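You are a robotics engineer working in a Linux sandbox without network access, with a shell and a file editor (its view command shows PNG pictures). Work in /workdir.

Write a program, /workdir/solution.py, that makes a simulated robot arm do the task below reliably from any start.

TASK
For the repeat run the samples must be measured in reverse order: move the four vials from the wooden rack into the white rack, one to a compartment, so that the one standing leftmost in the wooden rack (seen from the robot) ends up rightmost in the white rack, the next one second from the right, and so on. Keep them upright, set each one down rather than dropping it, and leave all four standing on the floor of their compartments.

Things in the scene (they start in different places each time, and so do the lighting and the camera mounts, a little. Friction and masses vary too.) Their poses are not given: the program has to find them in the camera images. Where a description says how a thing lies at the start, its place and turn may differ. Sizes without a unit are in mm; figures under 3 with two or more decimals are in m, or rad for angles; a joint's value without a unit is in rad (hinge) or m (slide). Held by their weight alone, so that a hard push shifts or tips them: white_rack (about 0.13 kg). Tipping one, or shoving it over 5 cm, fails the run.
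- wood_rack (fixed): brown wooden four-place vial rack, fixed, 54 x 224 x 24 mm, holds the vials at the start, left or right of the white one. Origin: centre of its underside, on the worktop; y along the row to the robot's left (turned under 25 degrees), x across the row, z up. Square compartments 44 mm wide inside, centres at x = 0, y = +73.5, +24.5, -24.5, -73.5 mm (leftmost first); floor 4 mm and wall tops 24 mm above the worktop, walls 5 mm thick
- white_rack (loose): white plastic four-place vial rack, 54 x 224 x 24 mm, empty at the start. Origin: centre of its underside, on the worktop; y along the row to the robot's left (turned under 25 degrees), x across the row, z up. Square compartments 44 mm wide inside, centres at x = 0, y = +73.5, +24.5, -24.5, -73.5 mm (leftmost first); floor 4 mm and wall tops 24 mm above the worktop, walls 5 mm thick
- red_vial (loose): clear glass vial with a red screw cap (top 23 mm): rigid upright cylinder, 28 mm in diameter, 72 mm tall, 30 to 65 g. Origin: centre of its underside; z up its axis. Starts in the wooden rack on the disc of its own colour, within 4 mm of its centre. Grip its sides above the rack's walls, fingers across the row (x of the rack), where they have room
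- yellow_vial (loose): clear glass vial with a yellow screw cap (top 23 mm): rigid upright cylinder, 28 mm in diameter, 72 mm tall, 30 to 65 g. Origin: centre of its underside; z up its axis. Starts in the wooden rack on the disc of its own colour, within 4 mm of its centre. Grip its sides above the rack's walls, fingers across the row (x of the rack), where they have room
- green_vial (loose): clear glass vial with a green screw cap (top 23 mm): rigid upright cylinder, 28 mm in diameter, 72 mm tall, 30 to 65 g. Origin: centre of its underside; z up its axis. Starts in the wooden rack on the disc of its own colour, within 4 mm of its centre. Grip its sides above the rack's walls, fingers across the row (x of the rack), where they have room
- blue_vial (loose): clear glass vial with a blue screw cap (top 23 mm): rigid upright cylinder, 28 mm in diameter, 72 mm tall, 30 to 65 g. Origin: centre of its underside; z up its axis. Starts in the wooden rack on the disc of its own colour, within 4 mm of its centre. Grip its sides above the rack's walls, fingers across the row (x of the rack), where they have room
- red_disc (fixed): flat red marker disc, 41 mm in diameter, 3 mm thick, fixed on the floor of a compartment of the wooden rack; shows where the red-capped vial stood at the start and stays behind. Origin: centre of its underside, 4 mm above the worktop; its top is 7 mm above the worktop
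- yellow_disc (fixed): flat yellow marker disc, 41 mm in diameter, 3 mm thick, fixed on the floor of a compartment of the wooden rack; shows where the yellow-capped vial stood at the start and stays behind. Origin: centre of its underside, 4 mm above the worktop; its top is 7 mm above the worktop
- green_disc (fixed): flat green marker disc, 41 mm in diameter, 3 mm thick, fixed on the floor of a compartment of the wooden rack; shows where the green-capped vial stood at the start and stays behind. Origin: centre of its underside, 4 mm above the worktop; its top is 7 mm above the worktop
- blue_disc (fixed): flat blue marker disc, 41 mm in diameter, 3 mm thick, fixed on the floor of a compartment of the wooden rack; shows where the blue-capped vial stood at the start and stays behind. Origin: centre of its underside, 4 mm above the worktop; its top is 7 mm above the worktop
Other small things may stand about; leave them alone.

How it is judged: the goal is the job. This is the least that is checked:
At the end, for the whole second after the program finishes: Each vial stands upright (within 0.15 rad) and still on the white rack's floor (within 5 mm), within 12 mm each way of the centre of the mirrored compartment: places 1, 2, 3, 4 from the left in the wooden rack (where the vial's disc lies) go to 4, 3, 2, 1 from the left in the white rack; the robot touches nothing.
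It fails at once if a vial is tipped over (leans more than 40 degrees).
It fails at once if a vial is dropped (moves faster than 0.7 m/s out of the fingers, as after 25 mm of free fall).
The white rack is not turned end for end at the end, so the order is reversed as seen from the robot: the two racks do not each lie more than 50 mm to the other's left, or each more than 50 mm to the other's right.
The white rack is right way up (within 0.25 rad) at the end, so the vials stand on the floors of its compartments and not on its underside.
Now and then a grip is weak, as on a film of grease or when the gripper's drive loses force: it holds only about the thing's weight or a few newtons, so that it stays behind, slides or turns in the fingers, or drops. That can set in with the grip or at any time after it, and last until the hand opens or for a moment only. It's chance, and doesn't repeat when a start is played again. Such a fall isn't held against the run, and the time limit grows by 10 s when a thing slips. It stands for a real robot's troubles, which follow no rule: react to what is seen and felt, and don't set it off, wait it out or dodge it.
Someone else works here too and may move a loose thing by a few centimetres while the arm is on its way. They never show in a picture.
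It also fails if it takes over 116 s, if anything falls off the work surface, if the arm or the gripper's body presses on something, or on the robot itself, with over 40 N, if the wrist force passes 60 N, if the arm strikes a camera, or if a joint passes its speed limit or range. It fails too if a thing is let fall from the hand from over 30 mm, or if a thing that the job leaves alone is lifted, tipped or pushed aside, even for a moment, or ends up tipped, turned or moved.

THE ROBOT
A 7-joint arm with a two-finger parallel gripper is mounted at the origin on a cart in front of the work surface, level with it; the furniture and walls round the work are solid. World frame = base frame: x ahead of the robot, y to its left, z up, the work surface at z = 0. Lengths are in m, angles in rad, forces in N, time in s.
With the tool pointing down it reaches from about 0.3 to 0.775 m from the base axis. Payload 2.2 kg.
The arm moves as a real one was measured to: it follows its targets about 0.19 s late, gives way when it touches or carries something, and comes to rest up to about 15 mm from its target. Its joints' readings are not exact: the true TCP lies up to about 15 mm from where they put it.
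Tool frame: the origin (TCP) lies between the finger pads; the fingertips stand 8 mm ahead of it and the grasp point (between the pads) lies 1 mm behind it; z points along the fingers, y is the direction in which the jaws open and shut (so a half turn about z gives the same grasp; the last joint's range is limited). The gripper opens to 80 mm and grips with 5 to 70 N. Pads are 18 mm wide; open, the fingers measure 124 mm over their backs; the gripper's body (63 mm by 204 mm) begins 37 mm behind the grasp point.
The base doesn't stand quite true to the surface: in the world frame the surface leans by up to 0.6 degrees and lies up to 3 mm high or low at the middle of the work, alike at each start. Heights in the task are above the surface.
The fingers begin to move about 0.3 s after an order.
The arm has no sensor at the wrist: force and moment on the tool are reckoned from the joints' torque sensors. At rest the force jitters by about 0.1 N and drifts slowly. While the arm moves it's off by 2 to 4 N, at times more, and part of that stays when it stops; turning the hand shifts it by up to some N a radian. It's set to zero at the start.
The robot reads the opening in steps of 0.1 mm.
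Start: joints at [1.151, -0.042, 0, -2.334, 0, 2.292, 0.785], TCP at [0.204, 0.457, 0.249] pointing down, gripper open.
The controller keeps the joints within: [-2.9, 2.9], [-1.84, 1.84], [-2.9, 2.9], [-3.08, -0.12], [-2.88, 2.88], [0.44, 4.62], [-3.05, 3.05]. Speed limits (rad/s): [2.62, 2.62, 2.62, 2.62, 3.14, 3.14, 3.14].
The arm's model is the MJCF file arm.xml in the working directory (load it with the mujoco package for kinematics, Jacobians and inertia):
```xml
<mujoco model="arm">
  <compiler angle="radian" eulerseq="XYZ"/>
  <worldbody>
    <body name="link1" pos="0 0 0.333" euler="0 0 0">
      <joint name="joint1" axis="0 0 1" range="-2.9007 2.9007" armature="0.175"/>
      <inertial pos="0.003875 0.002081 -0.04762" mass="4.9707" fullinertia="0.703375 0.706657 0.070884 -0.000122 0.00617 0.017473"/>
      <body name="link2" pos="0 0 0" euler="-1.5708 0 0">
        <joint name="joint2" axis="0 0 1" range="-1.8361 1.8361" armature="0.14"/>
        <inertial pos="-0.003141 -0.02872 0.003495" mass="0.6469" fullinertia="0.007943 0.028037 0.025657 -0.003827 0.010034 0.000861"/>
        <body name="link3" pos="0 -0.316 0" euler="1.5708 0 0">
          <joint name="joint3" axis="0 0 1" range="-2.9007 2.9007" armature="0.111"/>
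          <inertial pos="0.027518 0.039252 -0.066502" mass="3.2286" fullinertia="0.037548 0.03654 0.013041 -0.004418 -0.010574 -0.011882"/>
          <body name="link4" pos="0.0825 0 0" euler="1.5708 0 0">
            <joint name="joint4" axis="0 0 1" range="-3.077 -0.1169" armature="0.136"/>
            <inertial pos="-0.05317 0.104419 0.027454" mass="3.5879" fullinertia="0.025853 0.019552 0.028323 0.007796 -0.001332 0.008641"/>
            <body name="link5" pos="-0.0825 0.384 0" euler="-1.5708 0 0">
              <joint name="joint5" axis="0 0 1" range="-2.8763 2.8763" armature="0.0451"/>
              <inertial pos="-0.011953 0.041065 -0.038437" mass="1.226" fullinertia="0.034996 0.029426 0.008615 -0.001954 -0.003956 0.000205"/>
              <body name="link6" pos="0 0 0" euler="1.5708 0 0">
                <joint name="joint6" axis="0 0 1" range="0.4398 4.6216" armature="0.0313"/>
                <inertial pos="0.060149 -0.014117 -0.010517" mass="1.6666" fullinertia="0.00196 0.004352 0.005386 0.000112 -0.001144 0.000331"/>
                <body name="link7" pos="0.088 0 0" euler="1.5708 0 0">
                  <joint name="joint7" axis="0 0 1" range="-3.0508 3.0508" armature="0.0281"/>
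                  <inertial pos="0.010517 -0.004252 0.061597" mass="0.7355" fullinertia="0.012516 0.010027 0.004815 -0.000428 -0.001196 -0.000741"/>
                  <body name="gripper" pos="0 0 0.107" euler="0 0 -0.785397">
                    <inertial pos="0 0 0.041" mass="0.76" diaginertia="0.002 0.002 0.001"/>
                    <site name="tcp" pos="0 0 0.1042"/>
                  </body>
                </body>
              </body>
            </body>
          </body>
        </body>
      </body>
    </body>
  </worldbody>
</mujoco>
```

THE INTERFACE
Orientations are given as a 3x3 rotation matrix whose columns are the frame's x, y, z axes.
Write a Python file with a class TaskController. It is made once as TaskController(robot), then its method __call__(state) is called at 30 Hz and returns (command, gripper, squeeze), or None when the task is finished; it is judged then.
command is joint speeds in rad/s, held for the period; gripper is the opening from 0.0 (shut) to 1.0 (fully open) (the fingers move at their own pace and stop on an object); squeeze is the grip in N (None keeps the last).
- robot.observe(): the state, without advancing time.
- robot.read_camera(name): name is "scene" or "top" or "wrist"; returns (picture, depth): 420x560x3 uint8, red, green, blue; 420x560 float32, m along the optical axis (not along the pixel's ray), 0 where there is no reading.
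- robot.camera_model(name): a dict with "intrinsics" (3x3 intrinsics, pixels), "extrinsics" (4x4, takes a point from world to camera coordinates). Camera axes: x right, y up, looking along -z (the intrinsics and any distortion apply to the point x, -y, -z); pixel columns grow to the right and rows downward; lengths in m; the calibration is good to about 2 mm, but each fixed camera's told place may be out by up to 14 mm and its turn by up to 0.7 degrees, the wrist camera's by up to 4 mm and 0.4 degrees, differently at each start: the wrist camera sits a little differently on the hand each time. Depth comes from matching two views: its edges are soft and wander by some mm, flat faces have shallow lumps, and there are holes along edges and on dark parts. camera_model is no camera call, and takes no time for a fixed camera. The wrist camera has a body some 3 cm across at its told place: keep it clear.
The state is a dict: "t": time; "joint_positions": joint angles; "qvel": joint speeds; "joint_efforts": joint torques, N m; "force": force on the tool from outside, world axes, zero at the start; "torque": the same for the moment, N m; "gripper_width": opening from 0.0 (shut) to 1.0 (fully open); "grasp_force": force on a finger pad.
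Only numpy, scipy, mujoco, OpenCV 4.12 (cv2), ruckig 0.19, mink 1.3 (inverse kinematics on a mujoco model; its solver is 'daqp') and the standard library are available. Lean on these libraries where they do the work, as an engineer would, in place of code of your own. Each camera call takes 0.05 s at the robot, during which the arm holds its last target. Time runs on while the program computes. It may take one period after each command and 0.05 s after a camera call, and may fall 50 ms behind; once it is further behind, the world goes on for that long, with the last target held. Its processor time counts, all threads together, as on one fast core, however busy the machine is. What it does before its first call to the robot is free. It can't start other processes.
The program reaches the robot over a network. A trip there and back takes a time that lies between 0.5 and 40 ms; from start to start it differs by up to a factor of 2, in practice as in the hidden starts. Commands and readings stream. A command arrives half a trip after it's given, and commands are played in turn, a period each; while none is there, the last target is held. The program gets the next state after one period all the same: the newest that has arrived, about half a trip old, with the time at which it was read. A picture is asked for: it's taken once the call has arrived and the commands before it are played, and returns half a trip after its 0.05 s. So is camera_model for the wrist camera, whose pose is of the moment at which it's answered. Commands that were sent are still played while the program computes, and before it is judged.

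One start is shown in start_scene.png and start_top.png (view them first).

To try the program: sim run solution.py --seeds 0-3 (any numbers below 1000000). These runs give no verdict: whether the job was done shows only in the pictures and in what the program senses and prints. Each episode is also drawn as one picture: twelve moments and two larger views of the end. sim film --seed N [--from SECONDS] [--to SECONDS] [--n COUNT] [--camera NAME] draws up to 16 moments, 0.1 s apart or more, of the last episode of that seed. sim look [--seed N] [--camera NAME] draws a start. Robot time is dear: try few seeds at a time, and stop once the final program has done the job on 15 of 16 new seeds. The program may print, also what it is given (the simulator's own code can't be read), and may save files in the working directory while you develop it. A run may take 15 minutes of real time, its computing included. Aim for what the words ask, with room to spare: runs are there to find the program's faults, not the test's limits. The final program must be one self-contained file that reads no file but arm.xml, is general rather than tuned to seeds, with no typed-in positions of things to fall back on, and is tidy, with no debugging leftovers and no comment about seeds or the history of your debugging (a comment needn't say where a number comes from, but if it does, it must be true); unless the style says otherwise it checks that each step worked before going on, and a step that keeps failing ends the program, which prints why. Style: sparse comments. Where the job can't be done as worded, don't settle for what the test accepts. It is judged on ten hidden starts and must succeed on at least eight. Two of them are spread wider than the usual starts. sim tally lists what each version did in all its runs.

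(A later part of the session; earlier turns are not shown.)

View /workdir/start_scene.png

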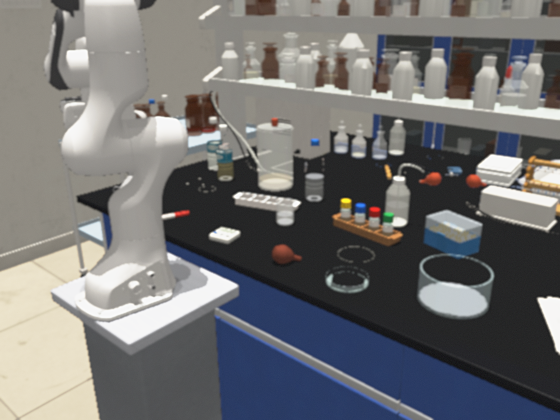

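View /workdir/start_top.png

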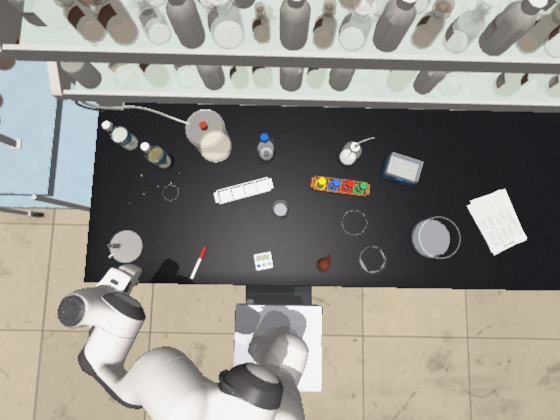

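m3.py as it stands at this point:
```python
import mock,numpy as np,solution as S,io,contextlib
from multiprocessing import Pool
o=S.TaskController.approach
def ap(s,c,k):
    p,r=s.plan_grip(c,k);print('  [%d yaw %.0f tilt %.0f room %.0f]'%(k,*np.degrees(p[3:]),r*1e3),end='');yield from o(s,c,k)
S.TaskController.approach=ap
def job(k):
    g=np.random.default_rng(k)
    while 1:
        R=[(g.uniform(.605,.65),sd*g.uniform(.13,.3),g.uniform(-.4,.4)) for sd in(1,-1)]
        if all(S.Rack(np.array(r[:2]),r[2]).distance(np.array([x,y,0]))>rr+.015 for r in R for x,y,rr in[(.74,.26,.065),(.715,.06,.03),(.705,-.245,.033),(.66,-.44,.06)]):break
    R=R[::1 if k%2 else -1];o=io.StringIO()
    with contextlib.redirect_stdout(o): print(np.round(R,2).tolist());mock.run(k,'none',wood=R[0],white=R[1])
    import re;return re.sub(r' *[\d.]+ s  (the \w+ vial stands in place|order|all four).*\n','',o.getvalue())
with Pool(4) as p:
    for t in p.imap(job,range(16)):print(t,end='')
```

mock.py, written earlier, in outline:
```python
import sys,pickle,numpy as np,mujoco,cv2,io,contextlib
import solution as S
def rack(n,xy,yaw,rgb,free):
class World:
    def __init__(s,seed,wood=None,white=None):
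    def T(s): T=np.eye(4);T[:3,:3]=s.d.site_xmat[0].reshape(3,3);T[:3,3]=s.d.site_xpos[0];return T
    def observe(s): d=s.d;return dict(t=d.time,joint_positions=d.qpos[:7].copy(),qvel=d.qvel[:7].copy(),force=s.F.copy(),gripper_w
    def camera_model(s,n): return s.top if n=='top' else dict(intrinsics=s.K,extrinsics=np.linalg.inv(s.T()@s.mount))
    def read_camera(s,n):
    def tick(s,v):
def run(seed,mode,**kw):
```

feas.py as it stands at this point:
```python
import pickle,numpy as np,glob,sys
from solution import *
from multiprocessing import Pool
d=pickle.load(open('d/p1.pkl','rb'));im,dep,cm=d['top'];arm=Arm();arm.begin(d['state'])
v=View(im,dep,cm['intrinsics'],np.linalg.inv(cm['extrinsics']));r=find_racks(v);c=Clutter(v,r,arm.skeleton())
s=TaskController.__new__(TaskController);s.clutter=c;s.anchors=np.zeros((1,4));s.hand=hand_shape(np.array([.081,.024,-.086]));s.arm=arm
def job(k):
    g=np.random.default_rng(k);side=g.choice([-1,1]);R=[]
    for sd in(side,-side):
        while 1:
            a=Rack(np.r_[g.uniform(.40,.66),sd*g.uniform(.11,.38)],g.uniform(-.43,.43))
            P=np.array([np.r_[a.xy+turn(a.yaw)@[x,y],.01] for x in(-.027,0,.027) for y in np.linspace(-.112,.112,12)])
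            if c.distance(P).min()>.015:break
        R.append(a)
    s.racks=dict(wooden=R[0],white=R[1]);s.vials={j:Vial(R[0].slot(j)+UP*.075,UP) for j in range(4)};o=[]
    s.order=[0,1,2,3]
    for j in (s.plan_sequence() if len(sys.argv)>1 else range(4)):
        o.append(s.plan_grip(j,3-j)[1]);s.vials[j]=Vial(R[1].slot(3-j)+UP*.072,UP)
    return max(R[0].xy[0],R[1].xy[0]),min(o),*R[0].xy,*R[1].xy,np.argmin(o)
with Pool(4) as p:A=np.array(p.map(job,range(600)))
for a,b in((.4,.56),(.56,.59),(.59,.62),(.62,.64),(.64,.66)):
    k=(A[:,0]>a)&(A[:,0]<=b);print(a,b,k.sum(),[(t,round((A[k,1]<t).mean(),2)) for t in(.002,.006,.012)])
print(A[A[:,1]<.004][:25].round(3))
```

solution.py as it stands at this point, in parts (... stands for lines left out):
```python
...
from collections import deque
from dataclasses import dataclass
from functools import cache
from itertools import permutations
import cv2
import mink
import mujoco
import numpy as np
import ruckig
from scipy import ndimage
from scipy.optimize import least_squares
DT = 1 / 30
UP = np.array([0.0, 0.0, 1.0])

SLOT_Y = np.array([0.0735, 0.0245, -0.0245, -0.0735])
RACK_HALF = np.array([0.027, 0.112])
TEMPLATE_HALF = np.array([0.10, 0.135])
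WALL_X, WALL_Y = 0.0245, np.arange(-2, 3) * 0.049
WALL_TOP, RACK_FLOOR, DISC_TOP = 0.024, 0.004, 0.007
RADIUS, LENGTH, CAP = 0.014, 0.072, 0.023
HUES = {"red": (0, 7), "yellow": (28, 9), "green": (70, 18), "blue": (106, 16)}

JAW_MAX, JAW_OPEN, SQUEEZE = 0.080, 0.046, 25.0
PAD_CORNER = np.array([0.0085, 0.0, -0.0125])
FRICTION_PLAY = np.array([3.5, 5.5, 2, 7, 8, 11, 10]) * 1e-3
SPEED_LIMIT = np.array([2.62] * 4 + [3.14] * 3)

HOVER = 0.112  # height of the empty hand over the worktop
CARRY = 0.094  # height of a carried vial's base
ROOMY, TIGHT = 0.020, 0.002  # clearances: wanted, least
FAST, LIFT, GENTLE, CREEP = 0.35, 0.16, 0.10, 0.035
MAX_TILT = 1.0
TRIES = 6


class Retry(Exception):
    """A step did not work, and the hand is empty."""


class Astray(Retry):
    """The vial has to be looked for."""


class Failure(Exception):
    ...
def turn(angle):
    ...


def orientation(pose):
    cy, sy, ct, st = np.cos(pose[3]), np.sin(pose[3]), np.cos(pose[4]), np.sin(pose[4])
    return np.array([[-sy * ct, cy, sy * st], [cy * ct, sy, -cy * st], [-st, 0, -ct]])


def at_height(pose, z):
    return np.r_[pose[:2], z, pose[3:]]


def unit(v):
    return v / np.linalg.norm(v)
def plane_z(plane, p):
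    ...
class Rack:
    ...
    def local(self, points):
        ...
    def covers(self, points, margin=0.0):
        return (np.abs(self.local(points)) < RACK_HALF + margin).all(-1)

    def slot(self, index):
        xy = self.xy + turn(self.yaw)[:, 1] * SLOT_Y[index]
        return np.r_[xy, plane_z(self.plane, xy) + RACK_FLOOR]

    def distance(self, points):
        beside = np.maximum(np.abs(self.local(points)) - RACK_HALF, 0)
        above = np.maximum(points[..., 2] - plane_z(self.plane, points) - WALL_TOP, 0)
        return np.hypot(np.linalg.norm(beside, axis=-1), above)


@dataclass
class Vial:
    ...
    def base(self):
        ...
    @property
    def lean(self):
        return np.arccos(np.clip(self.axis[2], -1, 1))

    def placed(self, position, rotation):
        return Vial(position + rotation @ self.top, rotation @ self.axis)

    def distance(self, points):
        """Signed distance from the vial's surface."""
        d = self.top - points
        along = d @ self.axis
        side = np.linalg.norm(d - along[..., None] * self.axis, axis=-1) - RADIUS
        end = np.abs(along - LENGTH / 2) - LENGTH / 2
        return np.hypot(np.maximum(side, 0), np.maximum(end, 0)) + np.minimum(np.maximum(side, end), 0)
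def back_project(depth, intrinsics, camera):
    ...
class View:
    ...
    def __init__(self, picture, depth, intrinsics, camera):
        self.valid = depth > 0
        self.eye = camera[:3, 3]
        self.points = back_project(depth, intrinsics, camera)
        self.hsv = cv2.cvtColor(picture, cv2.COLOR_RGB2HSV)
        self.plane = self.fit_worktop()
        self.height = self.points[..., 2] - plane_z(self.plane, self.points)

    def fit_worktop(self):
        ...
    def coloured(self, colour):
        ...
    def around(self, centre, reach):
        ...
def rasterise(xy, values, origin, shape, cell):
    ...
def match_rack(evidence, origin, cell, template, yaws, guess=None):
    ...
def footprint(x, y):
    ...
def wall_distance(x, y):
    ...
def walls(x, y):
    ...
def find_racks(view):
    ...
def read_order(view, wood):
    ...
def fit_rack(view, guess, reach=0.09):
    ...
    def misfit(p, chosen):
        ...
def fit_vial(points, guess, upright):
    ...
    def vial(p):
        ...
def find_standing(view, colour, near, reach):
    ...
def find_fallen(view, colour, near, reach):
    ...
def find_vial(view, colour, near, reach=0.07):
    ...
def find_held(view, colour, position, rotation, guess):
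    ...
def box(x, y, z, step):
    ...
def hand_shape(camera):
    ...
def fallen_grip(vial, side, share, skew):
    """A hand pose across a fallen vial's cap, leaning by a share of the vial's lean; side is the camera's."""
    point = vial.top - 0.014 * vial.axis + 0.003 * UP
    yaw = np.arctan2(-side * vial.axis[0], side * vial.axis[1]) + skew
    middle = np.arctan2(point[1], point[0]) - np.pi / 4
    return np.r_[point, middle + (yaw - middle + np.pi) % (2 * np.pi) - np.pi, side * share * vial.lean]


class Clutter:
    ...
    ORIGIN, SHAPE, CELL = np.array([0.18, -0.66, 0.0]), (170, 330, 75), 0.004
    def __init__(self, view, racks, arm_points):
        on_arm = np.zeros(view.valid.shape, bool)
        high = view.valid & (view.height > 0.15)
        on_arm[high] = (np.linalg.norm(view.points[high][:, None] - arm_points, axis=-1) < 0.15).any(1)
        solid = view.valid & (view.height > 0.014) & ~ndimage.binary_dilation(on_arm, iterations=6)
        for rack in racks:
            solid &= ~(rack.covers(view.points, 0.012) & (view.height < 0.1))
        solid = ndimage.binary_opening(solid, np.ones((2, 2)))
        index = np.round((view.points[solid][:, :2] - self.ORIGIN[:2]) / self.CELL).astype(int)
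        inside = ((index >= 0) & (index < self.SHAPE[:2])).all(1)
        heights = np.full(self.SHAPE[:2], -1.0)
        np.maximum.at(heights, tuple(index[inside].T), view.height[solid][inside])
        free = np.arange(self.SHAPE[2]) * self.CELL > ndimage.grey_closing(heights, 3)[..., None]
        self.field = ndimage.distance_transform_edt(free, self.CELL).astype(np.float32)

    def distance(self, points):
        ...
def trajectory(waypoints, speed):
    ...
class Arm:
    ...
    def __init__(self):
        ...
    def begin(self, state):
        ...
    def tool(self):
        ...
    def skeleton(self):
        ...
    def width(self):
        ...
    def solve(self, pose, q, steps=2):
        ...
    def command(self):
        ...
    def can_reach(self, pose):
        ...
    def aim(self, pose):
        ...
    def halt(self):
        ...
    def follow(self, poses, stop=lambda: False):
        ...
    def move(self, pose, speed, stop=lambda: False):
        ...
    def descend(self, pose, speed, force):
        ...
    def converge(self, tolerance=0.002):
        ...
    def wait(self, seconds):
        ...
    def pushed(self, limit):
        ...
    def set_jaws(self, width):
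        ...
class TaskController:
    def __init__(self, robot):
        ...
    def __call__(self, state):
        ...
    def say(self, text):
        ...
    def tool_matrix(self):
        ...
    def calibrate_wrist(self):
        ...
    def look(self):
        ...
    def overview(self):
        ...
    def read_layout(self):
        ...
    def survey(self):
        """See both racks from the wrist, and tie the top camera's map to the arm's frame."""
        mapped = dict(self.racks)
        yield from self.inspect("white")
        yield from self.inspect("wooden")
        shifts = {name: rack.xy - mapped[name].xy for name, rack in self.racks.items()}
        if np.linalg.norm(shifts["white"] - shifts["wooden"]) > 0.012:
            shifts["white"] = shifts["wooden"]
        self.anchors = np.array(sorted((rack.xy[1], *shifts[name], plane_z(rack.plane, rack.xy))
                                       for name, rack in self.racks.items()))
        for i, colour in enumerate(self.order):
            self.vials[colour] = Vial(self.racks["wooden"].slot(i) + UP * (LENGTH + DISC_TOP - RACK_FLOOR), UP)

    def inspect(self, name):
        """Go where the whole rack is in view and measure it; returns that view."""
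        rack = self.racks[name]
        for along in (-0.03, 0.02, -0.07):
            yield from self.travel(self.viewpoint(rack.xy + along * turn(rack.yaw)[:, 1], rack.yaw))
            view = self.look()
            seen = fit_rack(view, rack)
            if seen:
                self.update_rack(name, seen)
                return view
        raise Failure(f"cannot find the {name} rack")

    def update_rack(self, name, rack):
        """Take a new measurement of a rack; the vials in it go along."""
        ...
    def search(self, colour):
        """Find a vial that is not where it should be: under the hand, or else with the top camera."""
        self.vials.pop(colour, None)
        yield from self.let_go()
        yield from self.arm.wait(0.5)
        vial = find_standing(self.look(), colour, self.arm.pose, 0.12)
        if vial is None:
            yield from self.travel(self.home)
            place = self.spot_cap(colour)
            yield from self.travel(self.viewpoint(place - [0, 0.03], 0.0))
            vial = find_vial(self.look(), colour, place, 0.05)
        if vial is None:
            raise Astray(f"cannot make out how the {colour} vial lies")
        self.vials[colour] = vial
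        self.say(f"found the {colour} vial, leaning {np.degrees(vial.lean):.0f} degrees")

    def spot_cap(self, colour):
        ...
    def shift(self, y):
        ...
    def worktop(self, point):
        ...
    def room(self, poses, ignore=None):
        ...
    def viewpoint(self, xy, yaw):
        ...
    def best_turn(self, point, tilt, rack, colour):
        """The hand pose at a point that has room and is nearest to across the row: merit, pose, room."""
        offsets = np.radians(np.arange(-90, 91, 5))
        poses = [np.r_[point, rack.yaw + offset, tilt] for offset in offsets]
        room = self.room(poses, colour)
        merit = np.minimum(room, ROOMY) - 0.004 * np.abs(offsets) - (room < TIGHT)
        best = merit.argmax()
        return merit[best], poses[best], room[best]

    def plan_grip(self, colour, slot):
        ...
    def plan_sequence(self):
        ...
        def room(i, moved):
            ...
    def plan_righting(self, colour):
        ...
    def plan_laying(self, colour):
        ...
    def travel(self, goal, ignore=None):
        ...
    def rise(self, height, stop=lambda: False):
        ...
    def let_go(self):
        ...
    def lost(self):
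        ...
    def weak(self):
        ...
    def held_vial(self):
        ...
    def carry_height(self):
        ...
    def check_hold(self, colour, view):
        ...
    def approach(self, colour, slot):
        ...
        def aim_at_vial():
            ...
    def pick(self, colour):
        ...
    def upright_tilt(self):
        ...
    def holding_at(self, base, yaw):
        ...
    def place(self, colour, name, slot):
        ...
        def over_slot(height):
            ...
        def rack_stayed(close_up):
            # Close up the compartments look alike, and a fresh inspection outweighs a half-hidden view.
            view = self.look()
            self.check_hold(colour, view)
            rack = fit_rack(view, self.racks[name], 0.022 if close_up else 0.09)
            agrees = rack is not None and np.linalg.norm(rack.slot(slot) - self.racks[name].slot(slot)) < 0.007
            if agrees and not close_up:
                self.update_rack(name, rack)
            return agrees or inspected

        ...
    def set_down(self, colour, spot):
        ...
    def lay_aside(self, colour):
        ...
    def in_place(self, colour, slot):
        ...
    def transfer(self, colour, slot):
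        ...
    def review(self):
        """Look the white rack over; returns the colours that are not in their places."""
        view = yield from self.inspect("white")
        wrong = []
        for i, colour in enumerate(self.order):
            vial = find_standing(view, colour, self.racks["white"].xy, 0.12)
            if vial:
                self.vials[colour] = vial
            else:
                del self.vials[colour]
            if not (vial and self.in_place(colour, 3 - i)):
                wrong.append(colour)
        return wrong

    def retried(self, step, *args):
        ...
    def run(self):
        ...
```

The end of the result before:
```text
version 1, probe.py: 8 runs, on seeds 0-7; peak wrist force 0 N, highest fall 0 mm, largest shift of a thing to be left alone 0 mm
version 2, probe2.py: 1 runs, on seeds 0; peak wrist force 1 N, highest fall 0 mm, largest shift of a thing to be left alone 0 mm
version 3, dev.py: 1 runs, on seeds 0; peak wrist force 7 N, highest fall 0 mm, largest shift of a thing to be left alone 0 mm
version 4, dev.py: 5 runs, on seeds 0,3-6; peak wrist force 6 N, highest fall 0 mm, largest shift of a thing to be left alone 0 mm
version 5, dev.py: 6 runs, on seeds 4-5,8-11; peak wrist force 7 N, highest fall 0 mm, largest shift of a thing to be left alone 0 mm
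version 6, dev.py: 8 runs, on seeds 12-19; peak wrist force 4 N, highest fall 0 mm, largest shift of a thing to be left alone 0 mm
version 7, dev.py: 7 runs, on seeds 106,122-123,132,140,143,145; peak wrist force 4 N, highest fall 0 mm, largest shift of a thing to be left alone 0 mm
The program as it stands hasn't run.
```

```bash
cd /workdir; python - <<'E'
s=open('solution.py').read()
def rep(a,b):
    global s
    assert s.count(a)==1,a
    s=s.replace(a,b)
rep('"""A step did not work, and the hand is empty."""','"""A step did not work; the hand may be opened and the step tried again."""')
rep("""        offsets = np.radians(np.arange(-90, 91, 5))
""","""        offsets = np.radians(np.arange(-90, 91, 5))
        offsets = offsets[np.abs(rack.yaw + offsets - middle_yaw(point)) < YAW_RANGE]
""")
rep("    middle = np.arctan2(point[1], point[0]) - np.pi / 4\n","    middle = middle_yaw(point)\n")
rep("def at_height(",'''def middle_yaw(point):
    """The yaw at which the last joint is in the middle of its range."""
    return np.arctan2(point[1], point[0]) - np.pi / 4


def at_height(''')
rep("MAX_TILT = 1.0\n","MAX_TILT, YAW_RANGE = 1.0, 2.8\n")
rep('"blue": (106, 16)}','"blue": (106, 16)}  # centre, spread')
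open('solution.py','w').write(s)
E
OMP_NUM_THREADS=1 python m3.py | grep -o "RESULT.*" | cut -d' ' -f4,7- | sort | uniq -c; OMP_NUM_THREADS=1 python mock.py lie:5,6,9,12 drop:0,3 stay:1,2 | grep RESULT
sim run solution.py --seeds 200-207 2>&1 | tee d/f1.txt | grep -v "stands in place\|printed"
```

```text
     16 OK set()
RESULT 5 lie OK 76 s set()
RESULT 6 lie FAIL 39 s {('hand', 'junk3')}
RESULT 9 lie OK 94 s set()
RESULT 12 lie OK 88 s set()
RESULT 0 drop OK 70 s set()
RESULT 3 drop OK 67 s set()
RESULT 1 stay OK 63 s set()
RESULT 2 stay OK 68 s set()
seed 200: ran (71.83 s, 2.46 s of it while the program computed)
  peaks (forces smoothed over 0.04 s; joint_speed as a share of its limit): {'wrist_N': 4.95, 'joint_speed': 0.41}
      1.3 s  order in the wooden rack: green, red, yellow, blue
     43.7 s  the grip on the yellow vial was weak; it is back down for a new one
     70.4 s  all four vials stand in the white rack in reverse order
seed 201: ran (75.58 s, 2.58 s of it while the program computed)
  peaks (forces smoothed over 0.04 s; joint_speed as a share of its limit): {'wrist_N': 2.17, 'joint_speed': 0.48}
      1.2 s  order in the wooden rack: red, green, yellow, blue
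     44.5 s  the grip on the yellow vial was weak; it is back down for a new one
     74.1 s  all four vials stand in the white rack in reverse order
seed 202: ran (62.73 s, 2.39 s of it while the program computed)
  peaks (forces smoothed over 0.04 s; joint_speed as a share of its limit): {'wrist_N': 4.9, 'joint_speed': 0.43}
      1.2 s  order in the wooden rack: green, yellow, blue, red
     61.3 s  all four vials stand in the white rack in reverse order
seed 203: ran (71.98 s, 2.62 s of it while the program computed)
  peaks (forces smoothed over 0.04 s; joint_speed as a share of its limit): {'wrist_N': 4.34, 'joint_speed': 0.38}; upsets: ['white_rack was moved 23 mm at 13.2 s']
      1.2 s  order in the wooden rack: red, blue, green, yellow
     14.3 s  the white rack is not as expected; looking again
     31.0 s  the grip on the blue vial was weak; it is back down for a new one
     70.5 s  all four vials stand in the white rack in reverse order
seed 204: ran (67.07 s, 2.36 s of it while the program computed)
  peaks (forces smoothed over 0.04 s; joint_speed as a share of its limit): {'wrist_N': 3.41, 'joint_speed': 0.36}
      1.2 s  order in the wooden rack: yellow, blue, red, green
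     65.6 s  all four vials stand in the white rack in reverse order
seed 205: ran (75.06 s, 2.31 s of it while the program computed)
  peaks (forces smoothed over 0.04 s; joint_speed as a share of its limit): {'wrist_N': 3.7, 'joint_speed': 0.41}; upsets: ['white_rack was moved 21 mm at 3.5 s']
      1.1 s  order in the wooden rack: yellow, green, red, blue
     46.1 s  the grip on the red vial was weak; it is back down for a new one
     73.6 s  all four vials stand in the white rack in reverse order
seed 206: ran (79.65 s, 3.16 s of it while the program computed)
  peaks (forces smoothed over 0.04 s; joint_speed as a share of its limit): {'wrist_N': 3.09, 'joint_speed': 0.48}; upsets: ['white_rack was moved 22 mm at 4.0 s']
      1.1 s  order in the wooden rack: yellow, green, red, blue
     64.2 s  the grip on the red vial was weak; it is back down for a new one
     78.2 s  all four vials stand in the white rack in reverse order
seed 207: ran (74.43 s, 2.33 s of it while the program computed)
  peaks (forces smoothed over 0.04 s; joint_speed as a share of its limit): {'wrist_N': 6.44, 'joint_speed': 0.35}; upsets: ['white_rack was moved 16 mm at 3.4 s']
      1.2 s  order in the wooden rack: yellow, green, blue, red
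     60.3 s  the grip on the red vial was weak; it is back down for a new one
     73.0 s  all four vials stand in the white rack in reverse order
seed 200 drawn, picture: /workdir/pics/film_44_200.png
seed 201 drawn, picture: /workdir/pics/film_44_201.png
seed 202 drawn, picture: /workdir/pics/film_44_202.png
seed 203 drawn, picture: /workdir/pics/film_44_203.png
seed 204 drawn, picture: /workdir/pics/film_44_204.png
seed 205 drawn, picture: /workdir/pics/film_44_205.png
seed 206 drawn, picture: /workdir/pics/film_44_206.png
seed 207 drawn, picture: /workdir/pics/film_44_207.png
8 run
```

```bash
cd /workdir; cat > m4.py <<'E'
import mock,numpy as np,solution as S,sys
np.set_printoptions(precision=3,suppress=True,linewidth=200)
o=S.TaskController.__call__;seen=[0]
def c(s,st):
    r=o(s,st);w=s.robot
    if w.hits and seen[0]<3:
        seen[0]+=1;g=s.script;n=[]
        while g is not None and hasattr(g,'gi_code'): n.append(g.gi_code.co_name);g=g.gi_yieldfrom
        act=np.r_[w.T()[:3,3],s.arm.pose[3:]]
        print(round(st['t'],1),n,s.arm.pose,act[:3],'room',s.room([s.arm.pose,act],'red'),w.F,'field at beaker top',s.clutter.distance(np.array([[.5,0,z] for z in(.05,.06,.07)]+[[.5+x,y,.058] for x,y in((.028,0),(-.028,0),(0,.028),(0,-.028))])))
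    return r
S.TaskController.__call__=c
p=S.TaskController.plan_grip
def pg(s,*a):
    r=p(s,*a)
    if s.vials[a[0]].lean>.2:print('plan',r,s.vials[a[0]])
    return r
S.TaskController.plan_grip=pg
mock.run(6,'lie')
E
OMP_NUM_THREADS=1 python m4.py
```

```text
  0.2 s  order in the wooden rack: red, green, blue, yellow
  put red [0.62 0.02] heading -143.0
 11.8 s  the vial slipped out of the fingers
 18.5 s  found the red vial, leaning 90 degrees
plan (array([ 0.597,  0.008,  0.017, -1.099, -0.658]), np.float64(0.0029236339032649994)) Vial(top=array([ 0.586, -0.001,  0.014]), axis=array([-0.798, -0.602,  0.005]))
22.1 ['run', 'retried', 'transfer', 'approach', 'descend', 'halt', 'aim'] [ 0.595  0.01   0.028 -1.099 -0.658] [0.595 0.01  0.028] room [0.008 0.008] [ 1.105  4.297 20.059] field at beaker top [0.    0.    0.01  0.01  0.005 0.007 0.008]
22.1 ['run', 'retried', 'transfer', 'let_go', 'set_jaws'] [ 0.595  0.01   0.028 -1.099 -0.658] [0.596 0.01  0.027] room [0.008 0.008] [0. 0. 0.] field at beaker top [0.    0.    0.01  0.01  0.005 0.007 0.008]
22.1 ['run', 'retried', 'transfer', 'let_go', 'rise', 'move', 'follow', 'aim'] [ 0.595  0.01   0.028 -1.099 -0.658] [0.597 0.01  0.026] room [0.008 0.008] [0. 0. 0.] field at beaker top [0.    0.    0.01  0.01  0.005 0.007 0.008]
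 23.7 s  the hand touched something on its way to the red vial
plan (array([ 0.598,  0.008,  0.017, -1.099, -0.658]), np.float64(0.0035849714186042547)) Vial(top=array([ 0.587, -0.   ,  0.014]), axis=array([-0.798, -0.602,  0.004]))
 27.4 s  the hand touched something on its way to the red vial
plan (array([ 0.598,  0.008,  0.017, -1.099, -0.657]), np.float64(0.003581484081223607)) Vial(top=array([ 0.587, -0.   ,  0.014]), axis=array([-0.798, -0.602,  0.006]))
 31.2 s  the hand touched something on its way to the red vial
plan (array([ 0.598,  0.008,  0.017, -1.1  , -0.658]), np.float64(0.0035712106619030237)) Vial(top=array([ 0.587, -0.   ,  0.014]), axis=array([-0.799, -0.602,  0.004]))
 34.9 s  the hand touched something on its way to the red vial
plan (array([ 0.598,  0.008,  0.017, -1.097, -0.658]), np.float64(0.0035353549756109715)) Vial(top=array([ 0.587, -0.   ,  0.014]), axis=array([-0.797, -0.604,  0.005]))
 38.6 s  the hand touched something on its way to the red vial
Stopped: 6 tries failed, the last with: the hand touched something on its way to the red vial
RESULT 6 lie FAIL 39 s {('hand', 'junk3')}
```

```bash
cd /workdir; cat > er.py <<'E'
import pickle,numpy as np
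from solution import *
np.set_printoptions(precision=1,suppress=True)
for i,f,an in((0,'d/r_rgyb_18215.pkl',[[-169.2,-2.3,-2.2,10.3],[180.7,-3.9,-.3,7.5]]),(6,'d/r_rybg_18314.pkl',[[-116.2,3.4,2.8,9.7],[170.3,6.6,4.3,7.4]]),(4,'d/r_bgyr_18778.pkl',[[-260.9,15.6,-6.9,11.8],[298.5,12.6,-2.5,6.6]])):
    d=pickle.load(open(f'd/p{i}.pkl','rb'));im,dep,cm=d['top'];arm=Arm();arm.begin(d['state'])
    v=View(im,dep,cm['intrinsics'],np.linalg.inv(cm['extrinsics']));c=Clutter(v,find_racks(v),arm.skeleton())
    s=TaskController.__new__(TaskController);s.anchors=np.array(an)/1e3;Q=[]
    for p in pickle.load(open(f,'rb'))[1]:
        w=View(*p['pic'],p['K'],p['cam']);D=p['pic'][1];flat=cv2.dilate(D,np.ones((7,7)))-cv2.erode(D,np.ones((7,7)))<.012
        P=w.points[w.valid&flat&(w.height>.04)&(w.height<.2)];Q.append(P[np.hypot(*(P-p['tool'][0])[:,:2].T)>.075][::5])
    Q=np.vstack(Q);Q=Q-s.shift(Q[:,1]);o=[]
    for n,x,y,r in(('jar',.74,.26,.09),('blue',.715,.06,.05),('wash',.705,-.245,.05),('beaker',.5,0,.045)):
        k=(np.hypot(Q[:,0]-x,Q[:,1]-y)<r)&(Q[:,0]<x+.01)
        if k.sum()>50:o.append((n,np.percentile(c.distance(Q[k]),[50,90,99])*1e3))
    print(i,o)
E
python er.py
```

```text
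0 [('jar', array([5. , 7.7, 9.5])), ('blue', array([3.5, 7.9, 9.9])), ('wash', array([1.7, 4.6, 6.1])), ('beaker', array([12.5, 21.9, 25.8]))]
6 [('jar', array([0.9, 4.5, 8.4])), ('blue', array([ 2.3, 19.2, 21.3])), ('wash', array([0.3, 2.5, 4.4])), ('beaker', array([ 9.5, 20.9, 28.9]))]
4 [('wash', array([1.9, 4.7, 7.9])), ('beaker', array([16.7, 24.5, 27.7]))]
```

```bash
cd /workdir; python - <<'E'
s=open('solution.py').read()
def rep(a,b):
    global s
    assert s.count(a)==1,a
    s=s.replace(a,b)
def between(a,b,new):
    global s
    i=s.index(a);j=s.index(b,i)
    s=s[:i]+new+s[j:]
between("        index = np.round((view.points[solid]","    def distance(self, points):\n        index",'''        # Holes along the edges make things look smaller from above than they are.
        self.heights = ndimage.grey_dilation(self.columns(np.c_[view.points[solid][:, :2], view.height[solid]]), 3)
        self.add(np.empty((0, 3)))

    def columns(self, points):
        index = np.round((points[:, :2] - self.ORIGIN[:2]) / self.CELL).astype(int)
        inside = ((index >= 0) & (index < self.SHAPE[:2])).all(1)
        heights = np.full(self.SHAPE[:2], -1.0)
        np.maximum.at(heights, tuple(index[inside].T), points[inside, 2])
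        return heights

    def add(self, points):
        """Take in more points, counting all below them as solid."""
        self.heights = np.maximum(self.heights, self.columns(points))
        free = np.arange(self.SHAPE[2]) * self.CELL > self.heights[..., None]
        self.field = ndimage.distance_transform_edt(free, self.CELL).astype(np.float32)

''')
rep("        self.eye = camera[:3, 3]\n","        self.depth, self.eye = depth, camera[:3, 3]\n")
rep('''        yield from self.inspect("white")
        yield from self.inspect("wooden")
''','''        views = [(yield from self.inspect("white")), (yield from self.inspect("wooden"))]
''')
rep('''DISC_TOP - RACK_FLOOR), UP)
''','''DISC_TOP - RACK_FLOOR), UP)
        self.refine_map(views)

    def refine_map(self, views):
        """Add what the wrist camera sees below the hand, such as glass rims too thin for the top camera."""
        found = []
        for view in views:
            smooth = cv2.morphologyEx(view.depth, cv2.MORPH_GRADIENT, np.ones((7, 7))) < 0.012
            points = view.points[view.valid & smooth & (view.height > 0.032) & (view.height < 0.17)]
            for rack in self.racks.values():
                points = points[~rack.covers(points, 0.012)]
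            for vial in self.vials.values():
                points = points[vial.distance(points) > 0.012]
            found.append(points - self.shift(points[:, 1]))
        self.clutter.add(np.vstack(found))
''')
rep('''            vial = find_vial(self.look(), colour, place, 0.05)
        if vial is None:
            raise Astray(f"cannot make out how the {colour} vial lies")
        self.vials[colour] = vial
''','''            view = self.look()
            vial = find_vial(view, colour, place, 0.05)
            if vial is None:
                raise Astray(f"cannot make out how the {colour} vial lies")
            self.vials[colour] = vial
            self.refine_map([view])
        self.vials[colour] = vial
''')
rep("ROOMY, TIGHT = 0.020, 0.002","ROOMY, TIGHT = 0.020, 0.003")
open('solution.py','w').write(s)
e=open('er.py').read()
e=e.replace("    for p in pickle","""    P=pickle.load(open(f,'rb'))[1];s.clutter=c;s.vials={};s.racks=dict(a=Rack(*P[2]['white']),b=Rack(*P[2]['wood']))
    s.refine_map([View(*p['pic'],p['K'],p['cam']) for p in P[:2]]);H.append(cv2.applyColorMap(np.clip(c.heights[::-1,::-1]*1000,0,255).astype('u1'),cv2.COLORMAP_TURBO))
    for p in pickle""").replace("for i,f,an","H=[]\nfor i,f,an")+"cv2.imwrite('a.png',cv2.resize(np.vstack(H),None,fx=2.5,fy=2.5))\n"
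open('er.py','w').write(e)
E
python er.py; export OMP_NUM_THREADS=1; python feas.py 1 | head -5; python m3.py | grep "RESULT\|Stopped" | sed 's/.*RESULT/RESULT/'; python mock.py lie:3,5,6,7,8,9,10,12,13,15,16,18 | grep "RESULT\|Stopped"
```

View /workdir/a.png

```text
0 [('jar', array([0.2, 3. , 4.4])), ('blue', array([0. , 0.1, 1.8])), ('wash', array([0. , 0.2, 1.2])), ('beaker', array([ 2.3,  6. , 10.4]))]
6 [('jar', array([0. , 0.1, 4.4])), ('blue', array([0. , 0.8, 3.1])), ('wash', array([0. , 0. , 0.7])), ('beaker', array([0. , 2.1, 4.1]))]
4 [('wash', array([0. , 0.8, 2.8])), ('beaker', array([14.1, 22.8, 25.6]))]
0.4 0.56 309 [(0.002, np.float64(0.0)), (0.006, np.float64(0.0)), (0.012, np.float64(0.0))]
0.56 0.59 106 [(0.002, np.float64(0.0)), (0.006, np.float64(0.0)), (0.012, np.float64(0.0))]
0.59 0.62 120 [(0.002, np.float64(0.0)), (0.006, np.float64(0.0)), (0.012, np.float64(0.02))]
0.62 0.64 51 [(0.002, np.float64(0.0)), (0.006, np.float64(0.02)), (0.012, np.float64(0.2))]
0.64 0.66 14 [(0.002, np.float64(0.0)), (0.006, np.float64(0.0)), (0.012, np.float64(0.0))]
Stopped: the hand ran into something
RESULT 0 none FAIL 107 s {('f1', 'table'), ('f-1', 'table'), ('f1', 'wood')}
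RESULT 1 none OK 67 s set()
RESULT 2 none OK 65 s set()
RESULT 3 none OK 63 s set()
RESULT 4 none OK 69 s set()
RESULT 5 none OK 67 s set()
RESULT 6 none OK 65 s set()
RESULT 7 none OK 68 s set()
RESULT 8 none OK 64 s set()
RESULT 9 none OK 67 s set()
RESULT 10 none OK 65 s set()
RESULT 11 none OK 67 s set()
RESULT 12 none OK 70 s set()
RESULT 13 none OK 65 s set()
RESULT 14 none OK 70 s set()
RESULT 15 none OK 70 s set()
Stopped: there is no room for the hand to move the blue vial
RESULT 3 lie FAIL 59 s set()
RESULT 5 lie OK 75 s set()
Stopped: 6 tries failed, the last with: the red vial has moved
RESULT 6 lie FAIL 43 s set()
RESULT 7 lie OK 98 s set()
RESULT 8 lie OK 82 s set()
RESULT 9 lie OK 93 s set()
RESULT 10 lie OK 88 s set()
RESULT 12 lie OK 88 s set()
RESULT 13 lie OK 81 s set()
RESULT 15 lie OK 96 s set()
RESULT 16 lie OK 85 s set()
RESULT 18 lie OK 84 s set()
```

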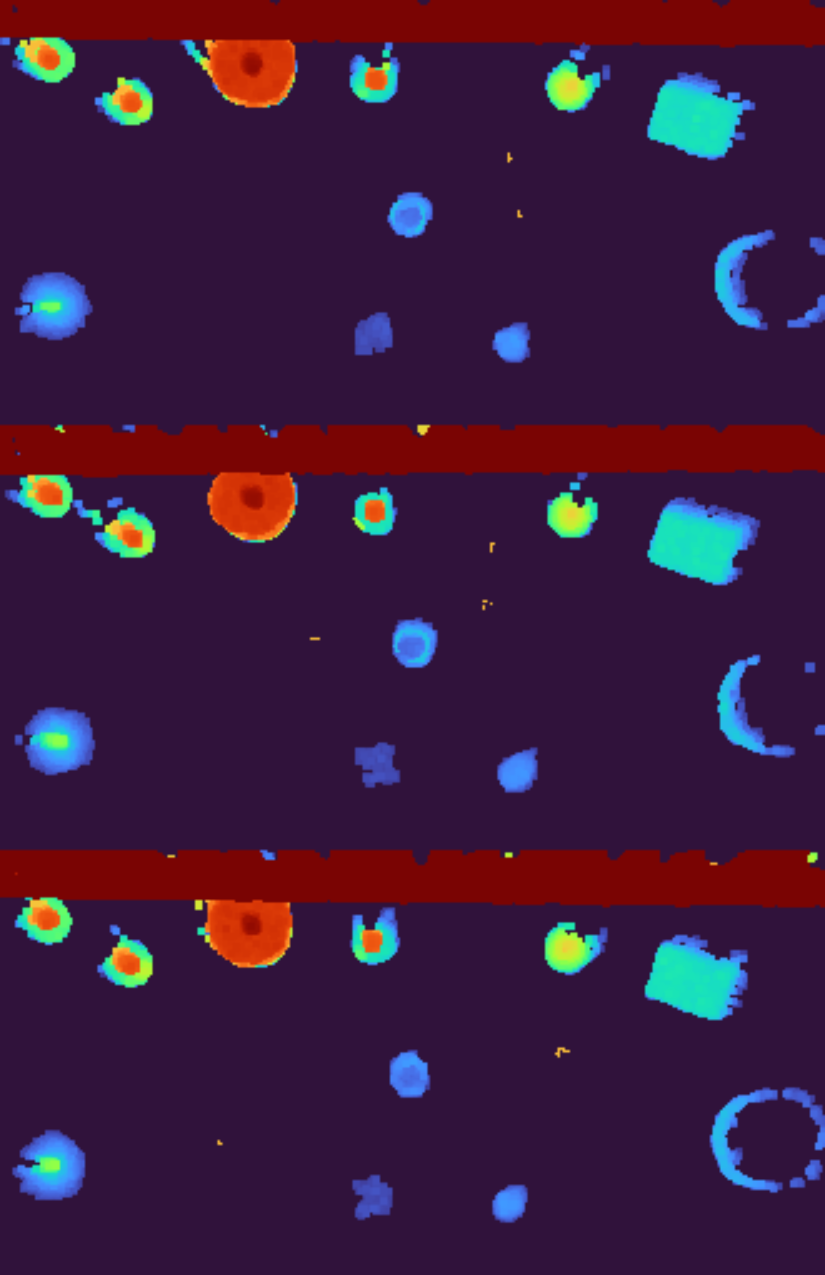

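```bash
cd /workdir; export OMP_NUM_THREADS=1; python - <<'E'
s=open('solution.py').read()
a="view.points[view.valid & smooth & (view.height > 0.032) & (view.height < 0.17)]"
assert a in s
s=s.replace(a,"view.points[smooth & (view.depth > 0.16) & (view.height > 0.032)]").replace("sees below the hand,","sees past the fingers,")
open('solution.py','w').write(s)
m=open('m3.py').read().split("with Pool")[0]
m=m.replace("def job","""oc=S.TaskController.__call__;lt=[0]
def cc(s,st):
    r=oc(s,st);a=s.arm;e=np.linalg.norm(a.reach.compute_error(a.config)) if a.reach.transform_target_to_world else 0
    if e>.004 and st['t']>lt[0]+1: lt[0]=st['t'];print('IK',round(st['t'],1),round(e,3),a.pose.round(2),a.wanted.round(2))
    return r
S.TaskController.__call__=cc
def job""")+"print(job(0)[:3000])"
open('m5.py','w').write(m)
E
python er.py; python m5.py; sed -i "s/if w.hits and seen\[0\]<3/if 0/" m4.py; python m4.py | head -14
```

```text
0 [('jar', array([0.2, 3. , 4.4])), ('blue', array([0. , 0.1, 1.8])), ('wash', array([0. , 0.2, 1.2])), ('beaker', array([ 2.3,  6. , 10.4]))]
6 [('jar', array([0. , 0.1, 4.4])), ('blue', array([0. , 0.8, 3.1])), ('wash', array([0. , 0. , 0.7])), ('beaker', array([0. , 2.1, 4.1]))]
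4 [('wash', array([0. , 1. , 3.9])), ('beaker', array([14.1, 22.8, 25.6]))]
[[0.64, -0.17, -0.36], [0.62, 0.16, -0.04]]
  [3 yaw -20 tilt 0 room 21]  [0 yaw -45 tilt -35 room 15]IK 28.1 0.066 [ 0.62  0.22  0.16 -1.6  -0.61] [ 0.85  0.52 -0.55 -2.15 -0.42  3.16  1.66]
  [1 yaw -70 tilt -35 room 11]  [2 yaw -5 tilt 0 room 16]IK 51.2 0.01 [ 0.62 -0.15  0.11 -0.1  -0.  ] [-0.14  1.27 -0.33 -0.6  -2.82  4.44  2.12]
IK 52.2 0.333 [ 0.63 -0.15  0.11 -0.1  -0.  ] [ 0.1   0.46 -0.34 -2.17 -2.82  3.76  1.87]
IK 53.3 0.036 [ 0.64 -0.15  0.11 -0.1  -0.  ] [-0.1   1.2  -0.33 -0.76 -2.82  4.38  2.1 ]
IK 54.3 0.035 [ 0.65 -0.15  0.11 -0.1  -0.  ] [-0.16  1.38 -0.32 -0.39 -2.82  4.51  2.16]
IK 55.3 0.038 [ 0.65 -0.15  0.11 -0.1  -0.  ] [-0.06  1.04 -0.32 -1.05 -2.82  4.24  2.06]
IK 56.4 0.131 [ 0.65 -0.15  0.11 -0.1  -0.  ] [-0.05  1.02 -0.32 -1.1  -2.82  4.23  2.05]
IK 57.4 0.038 [ 0.65 -0.15  0.11 -0.1  -0.  ] [-0.17  1.43 -0.32 -0.3  -2.82  4.55  2.18]
IK 58.4 0.135 [ 0.65 -0.15  0.11 -0.1  -0.  ] [-0.09  1.17 -0.32 -0.81 -2.82  4.35  2.09]
IK 59.5 0.038 [ 0.65 -0.15  0.11 -0.1  -0.  ] [-0.13  1.3  -0.32 -0.56 -2.82  4.45  2.14]
IK 60.5 0.039 [ 0.65 -0.14  0.11 -0.1  -0.  ] [ 0.    0.82 -0.33 -1.46 -2.82  4.07  1.99]
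IK 61.5 0.056 [ 0.65 -0.14  0.11 -0.1  -0.  ] [-0.1   1.24 -0.32 -0.69 -2.82  4.4   2.12]
IK 62.6 0.039 [ 0.65 -0.14  0.11 -0.1  -0.  ] [-0.11  1.23 -0.32 -0.7  -2.82  4.38  2.12]
IK 63.6 0.042 [ 0.65 -0.14  0.1  -0.1  -0.  ] [-0.04  0.98 -0.32 -1.2  -2.82  4.17  2.04]
IK 64.6 0.08 [ 0.65 -0.14  0.09 -0.1  -0.  ] [-0.09  1.19 -0.32 -0.82 -2.82  4.32  2.1 ]
IK 65.7 0.174 [ 0.65 -0.14  0.08 -0.1  -0.  ] [-0.12  1.33 -0.31 -0.57 -2.82  4.42  2.13]
IK 66.7 0.046 [ 0.65 -0.14  0.08 -0.1  -0.  ] [-0.12  1.37 -0.34 -0.5  -2.79  4.43  2.13]
IK 67.7 0.075 [ 0.65 -0.14  0.07 -0.1  -0.  ] [-0.1   1.03 -0.19 -1.28 -2.8   4.04  1.96]
IK 68.8 0.203 [ 0.65 -0.14  0.06 -0.1  -0.  ] [-0.12  1.3  -0.28 -0.7  -2.82  4.32  2.09]
 70.9 s  the hand touched something on its way to the red vial
  [2 yaw -10 tilt 0 room 16]IK 71.4 0.007 [ 0.62 -0.13  0.11 -0.14 -0.  ] [-0.11  1.29 -0.33 -0.57 -2.82  4.45  2.19]
IK 72.4 0.034 [ 0.64 -0.14  0.11 -0.17 -0.  ] [-0.14  1.35 -0.32 -0.45 -2.82  4.5   2.23]
IK 73.4 0.037 [ 0.65 -0.14  0.11 -0.18 -0.  ] [-0.12  1.28 -0.32 -0.59 -2.82  4.43  2.22]
IK 74.5 0.039 [ 0.65 -0.14  0.11 -0.18 -0.  ] [-0.01  0.89 -0.32 -1.34 -2.82  4.12  2.1 ]
IK 75.5 0.139 [ 0.65 -0.14  0.11 -0.18 -0.  ] [-0.08  1.15 -0.32 -0.85 -2.82  4.33  2.18]
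IK 76.5 0.039 [ 0.65 -0.14  0.11 -0.18 -0.  ] [-0.13  1.3  -0.32 -0.56 -2.82  4.44  2.23]
IK 77.6 0.055 [ 0.65 -0.14  0.11 -0.18 -0.  ] [-0.14  1.36 -0.32 -0.44 -2.82  4.5   2.25]
 78.5 s  the red vial is not where it was
IK 78.6 0.145 [ 0.65 -0.14  0.11 -0.18 -0.  ] [-0.07  1.14 -0.32 -0.88 -2.82  4.32  2.17]
IK 79.6 0.145 [ 0.65 -0.14  0.11 -0.18 -0.  ] [ 0.01  0.79 -0.33 -1.52 -2.82  4.04  2.07]
IK 80.7 0.039 [ 0.65 -0.14  0.11 -0.18 -0.  ] [-0.08  1.11 -0.32 -0.91 -2.82  4.3   2.17]
IK 81.7 0.145 [ 0.65 -0.14  0.11 -0.18 -0.  ] [-0.02  0.95 -0.32 -1.23 -2.82  4.17  2.12]
IK 82.7 0.
  0.2 s  order in the wooden rack: red, green, blue, yellow
  put red [0.61 0.02] heading -143.0
 11.8 s  the vial slipped out of the fingers
 18.6 s  found the red vial, leaning 90 degrees
plan (array([0.597, 0.002, 0.017, 2.216, 0.   ]), np.float64(0.01694347895681858)) Vial(top=array([ 0.585, -0.006,  0.014]), axis=array([-0.799, -0.601,  0.003]))
 25.7 s  the red vial has moved
plan (array([0.597, 0.001, 0.018, 0.991, 0.328]), np.float64(0.0067543457262218)) Vial(top=array([0.587, 0.011, 0.014]), axis=array([-0.727,  0.683, -0.069]))
 28.6 s  the red vial has moved
plan (array([0.597, 0.002, 0.017, 2.214, 0.   ]), np.float64(0.017761219292879105)) Vial(top=array([ 0.586, -0.006,  0.014]), axis=array([-0.8  , -0.6  ,  0.004]))
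 34.5 s  the red vial has moved
plan (array([0.597, 0.001, 0.018, 0.978, 0.327]), np.float64(0.006471141241490841)) Vial(top=array([0.587, 0.011, 0.014]), axis=array([-0.718,  0.693, -0.065]))
 37.4 s  the red vial has moved
plan (array([0.597, 0.002, 0.017, 2.214, 0.   ]), np.float64(0.017731906846165657)) Vial(top=array([ 0.586, -0.006,  0.014]), axis=array([-0.8  , -0.6  ,  0.003]))
 43.3 s  the red vial has moved
```

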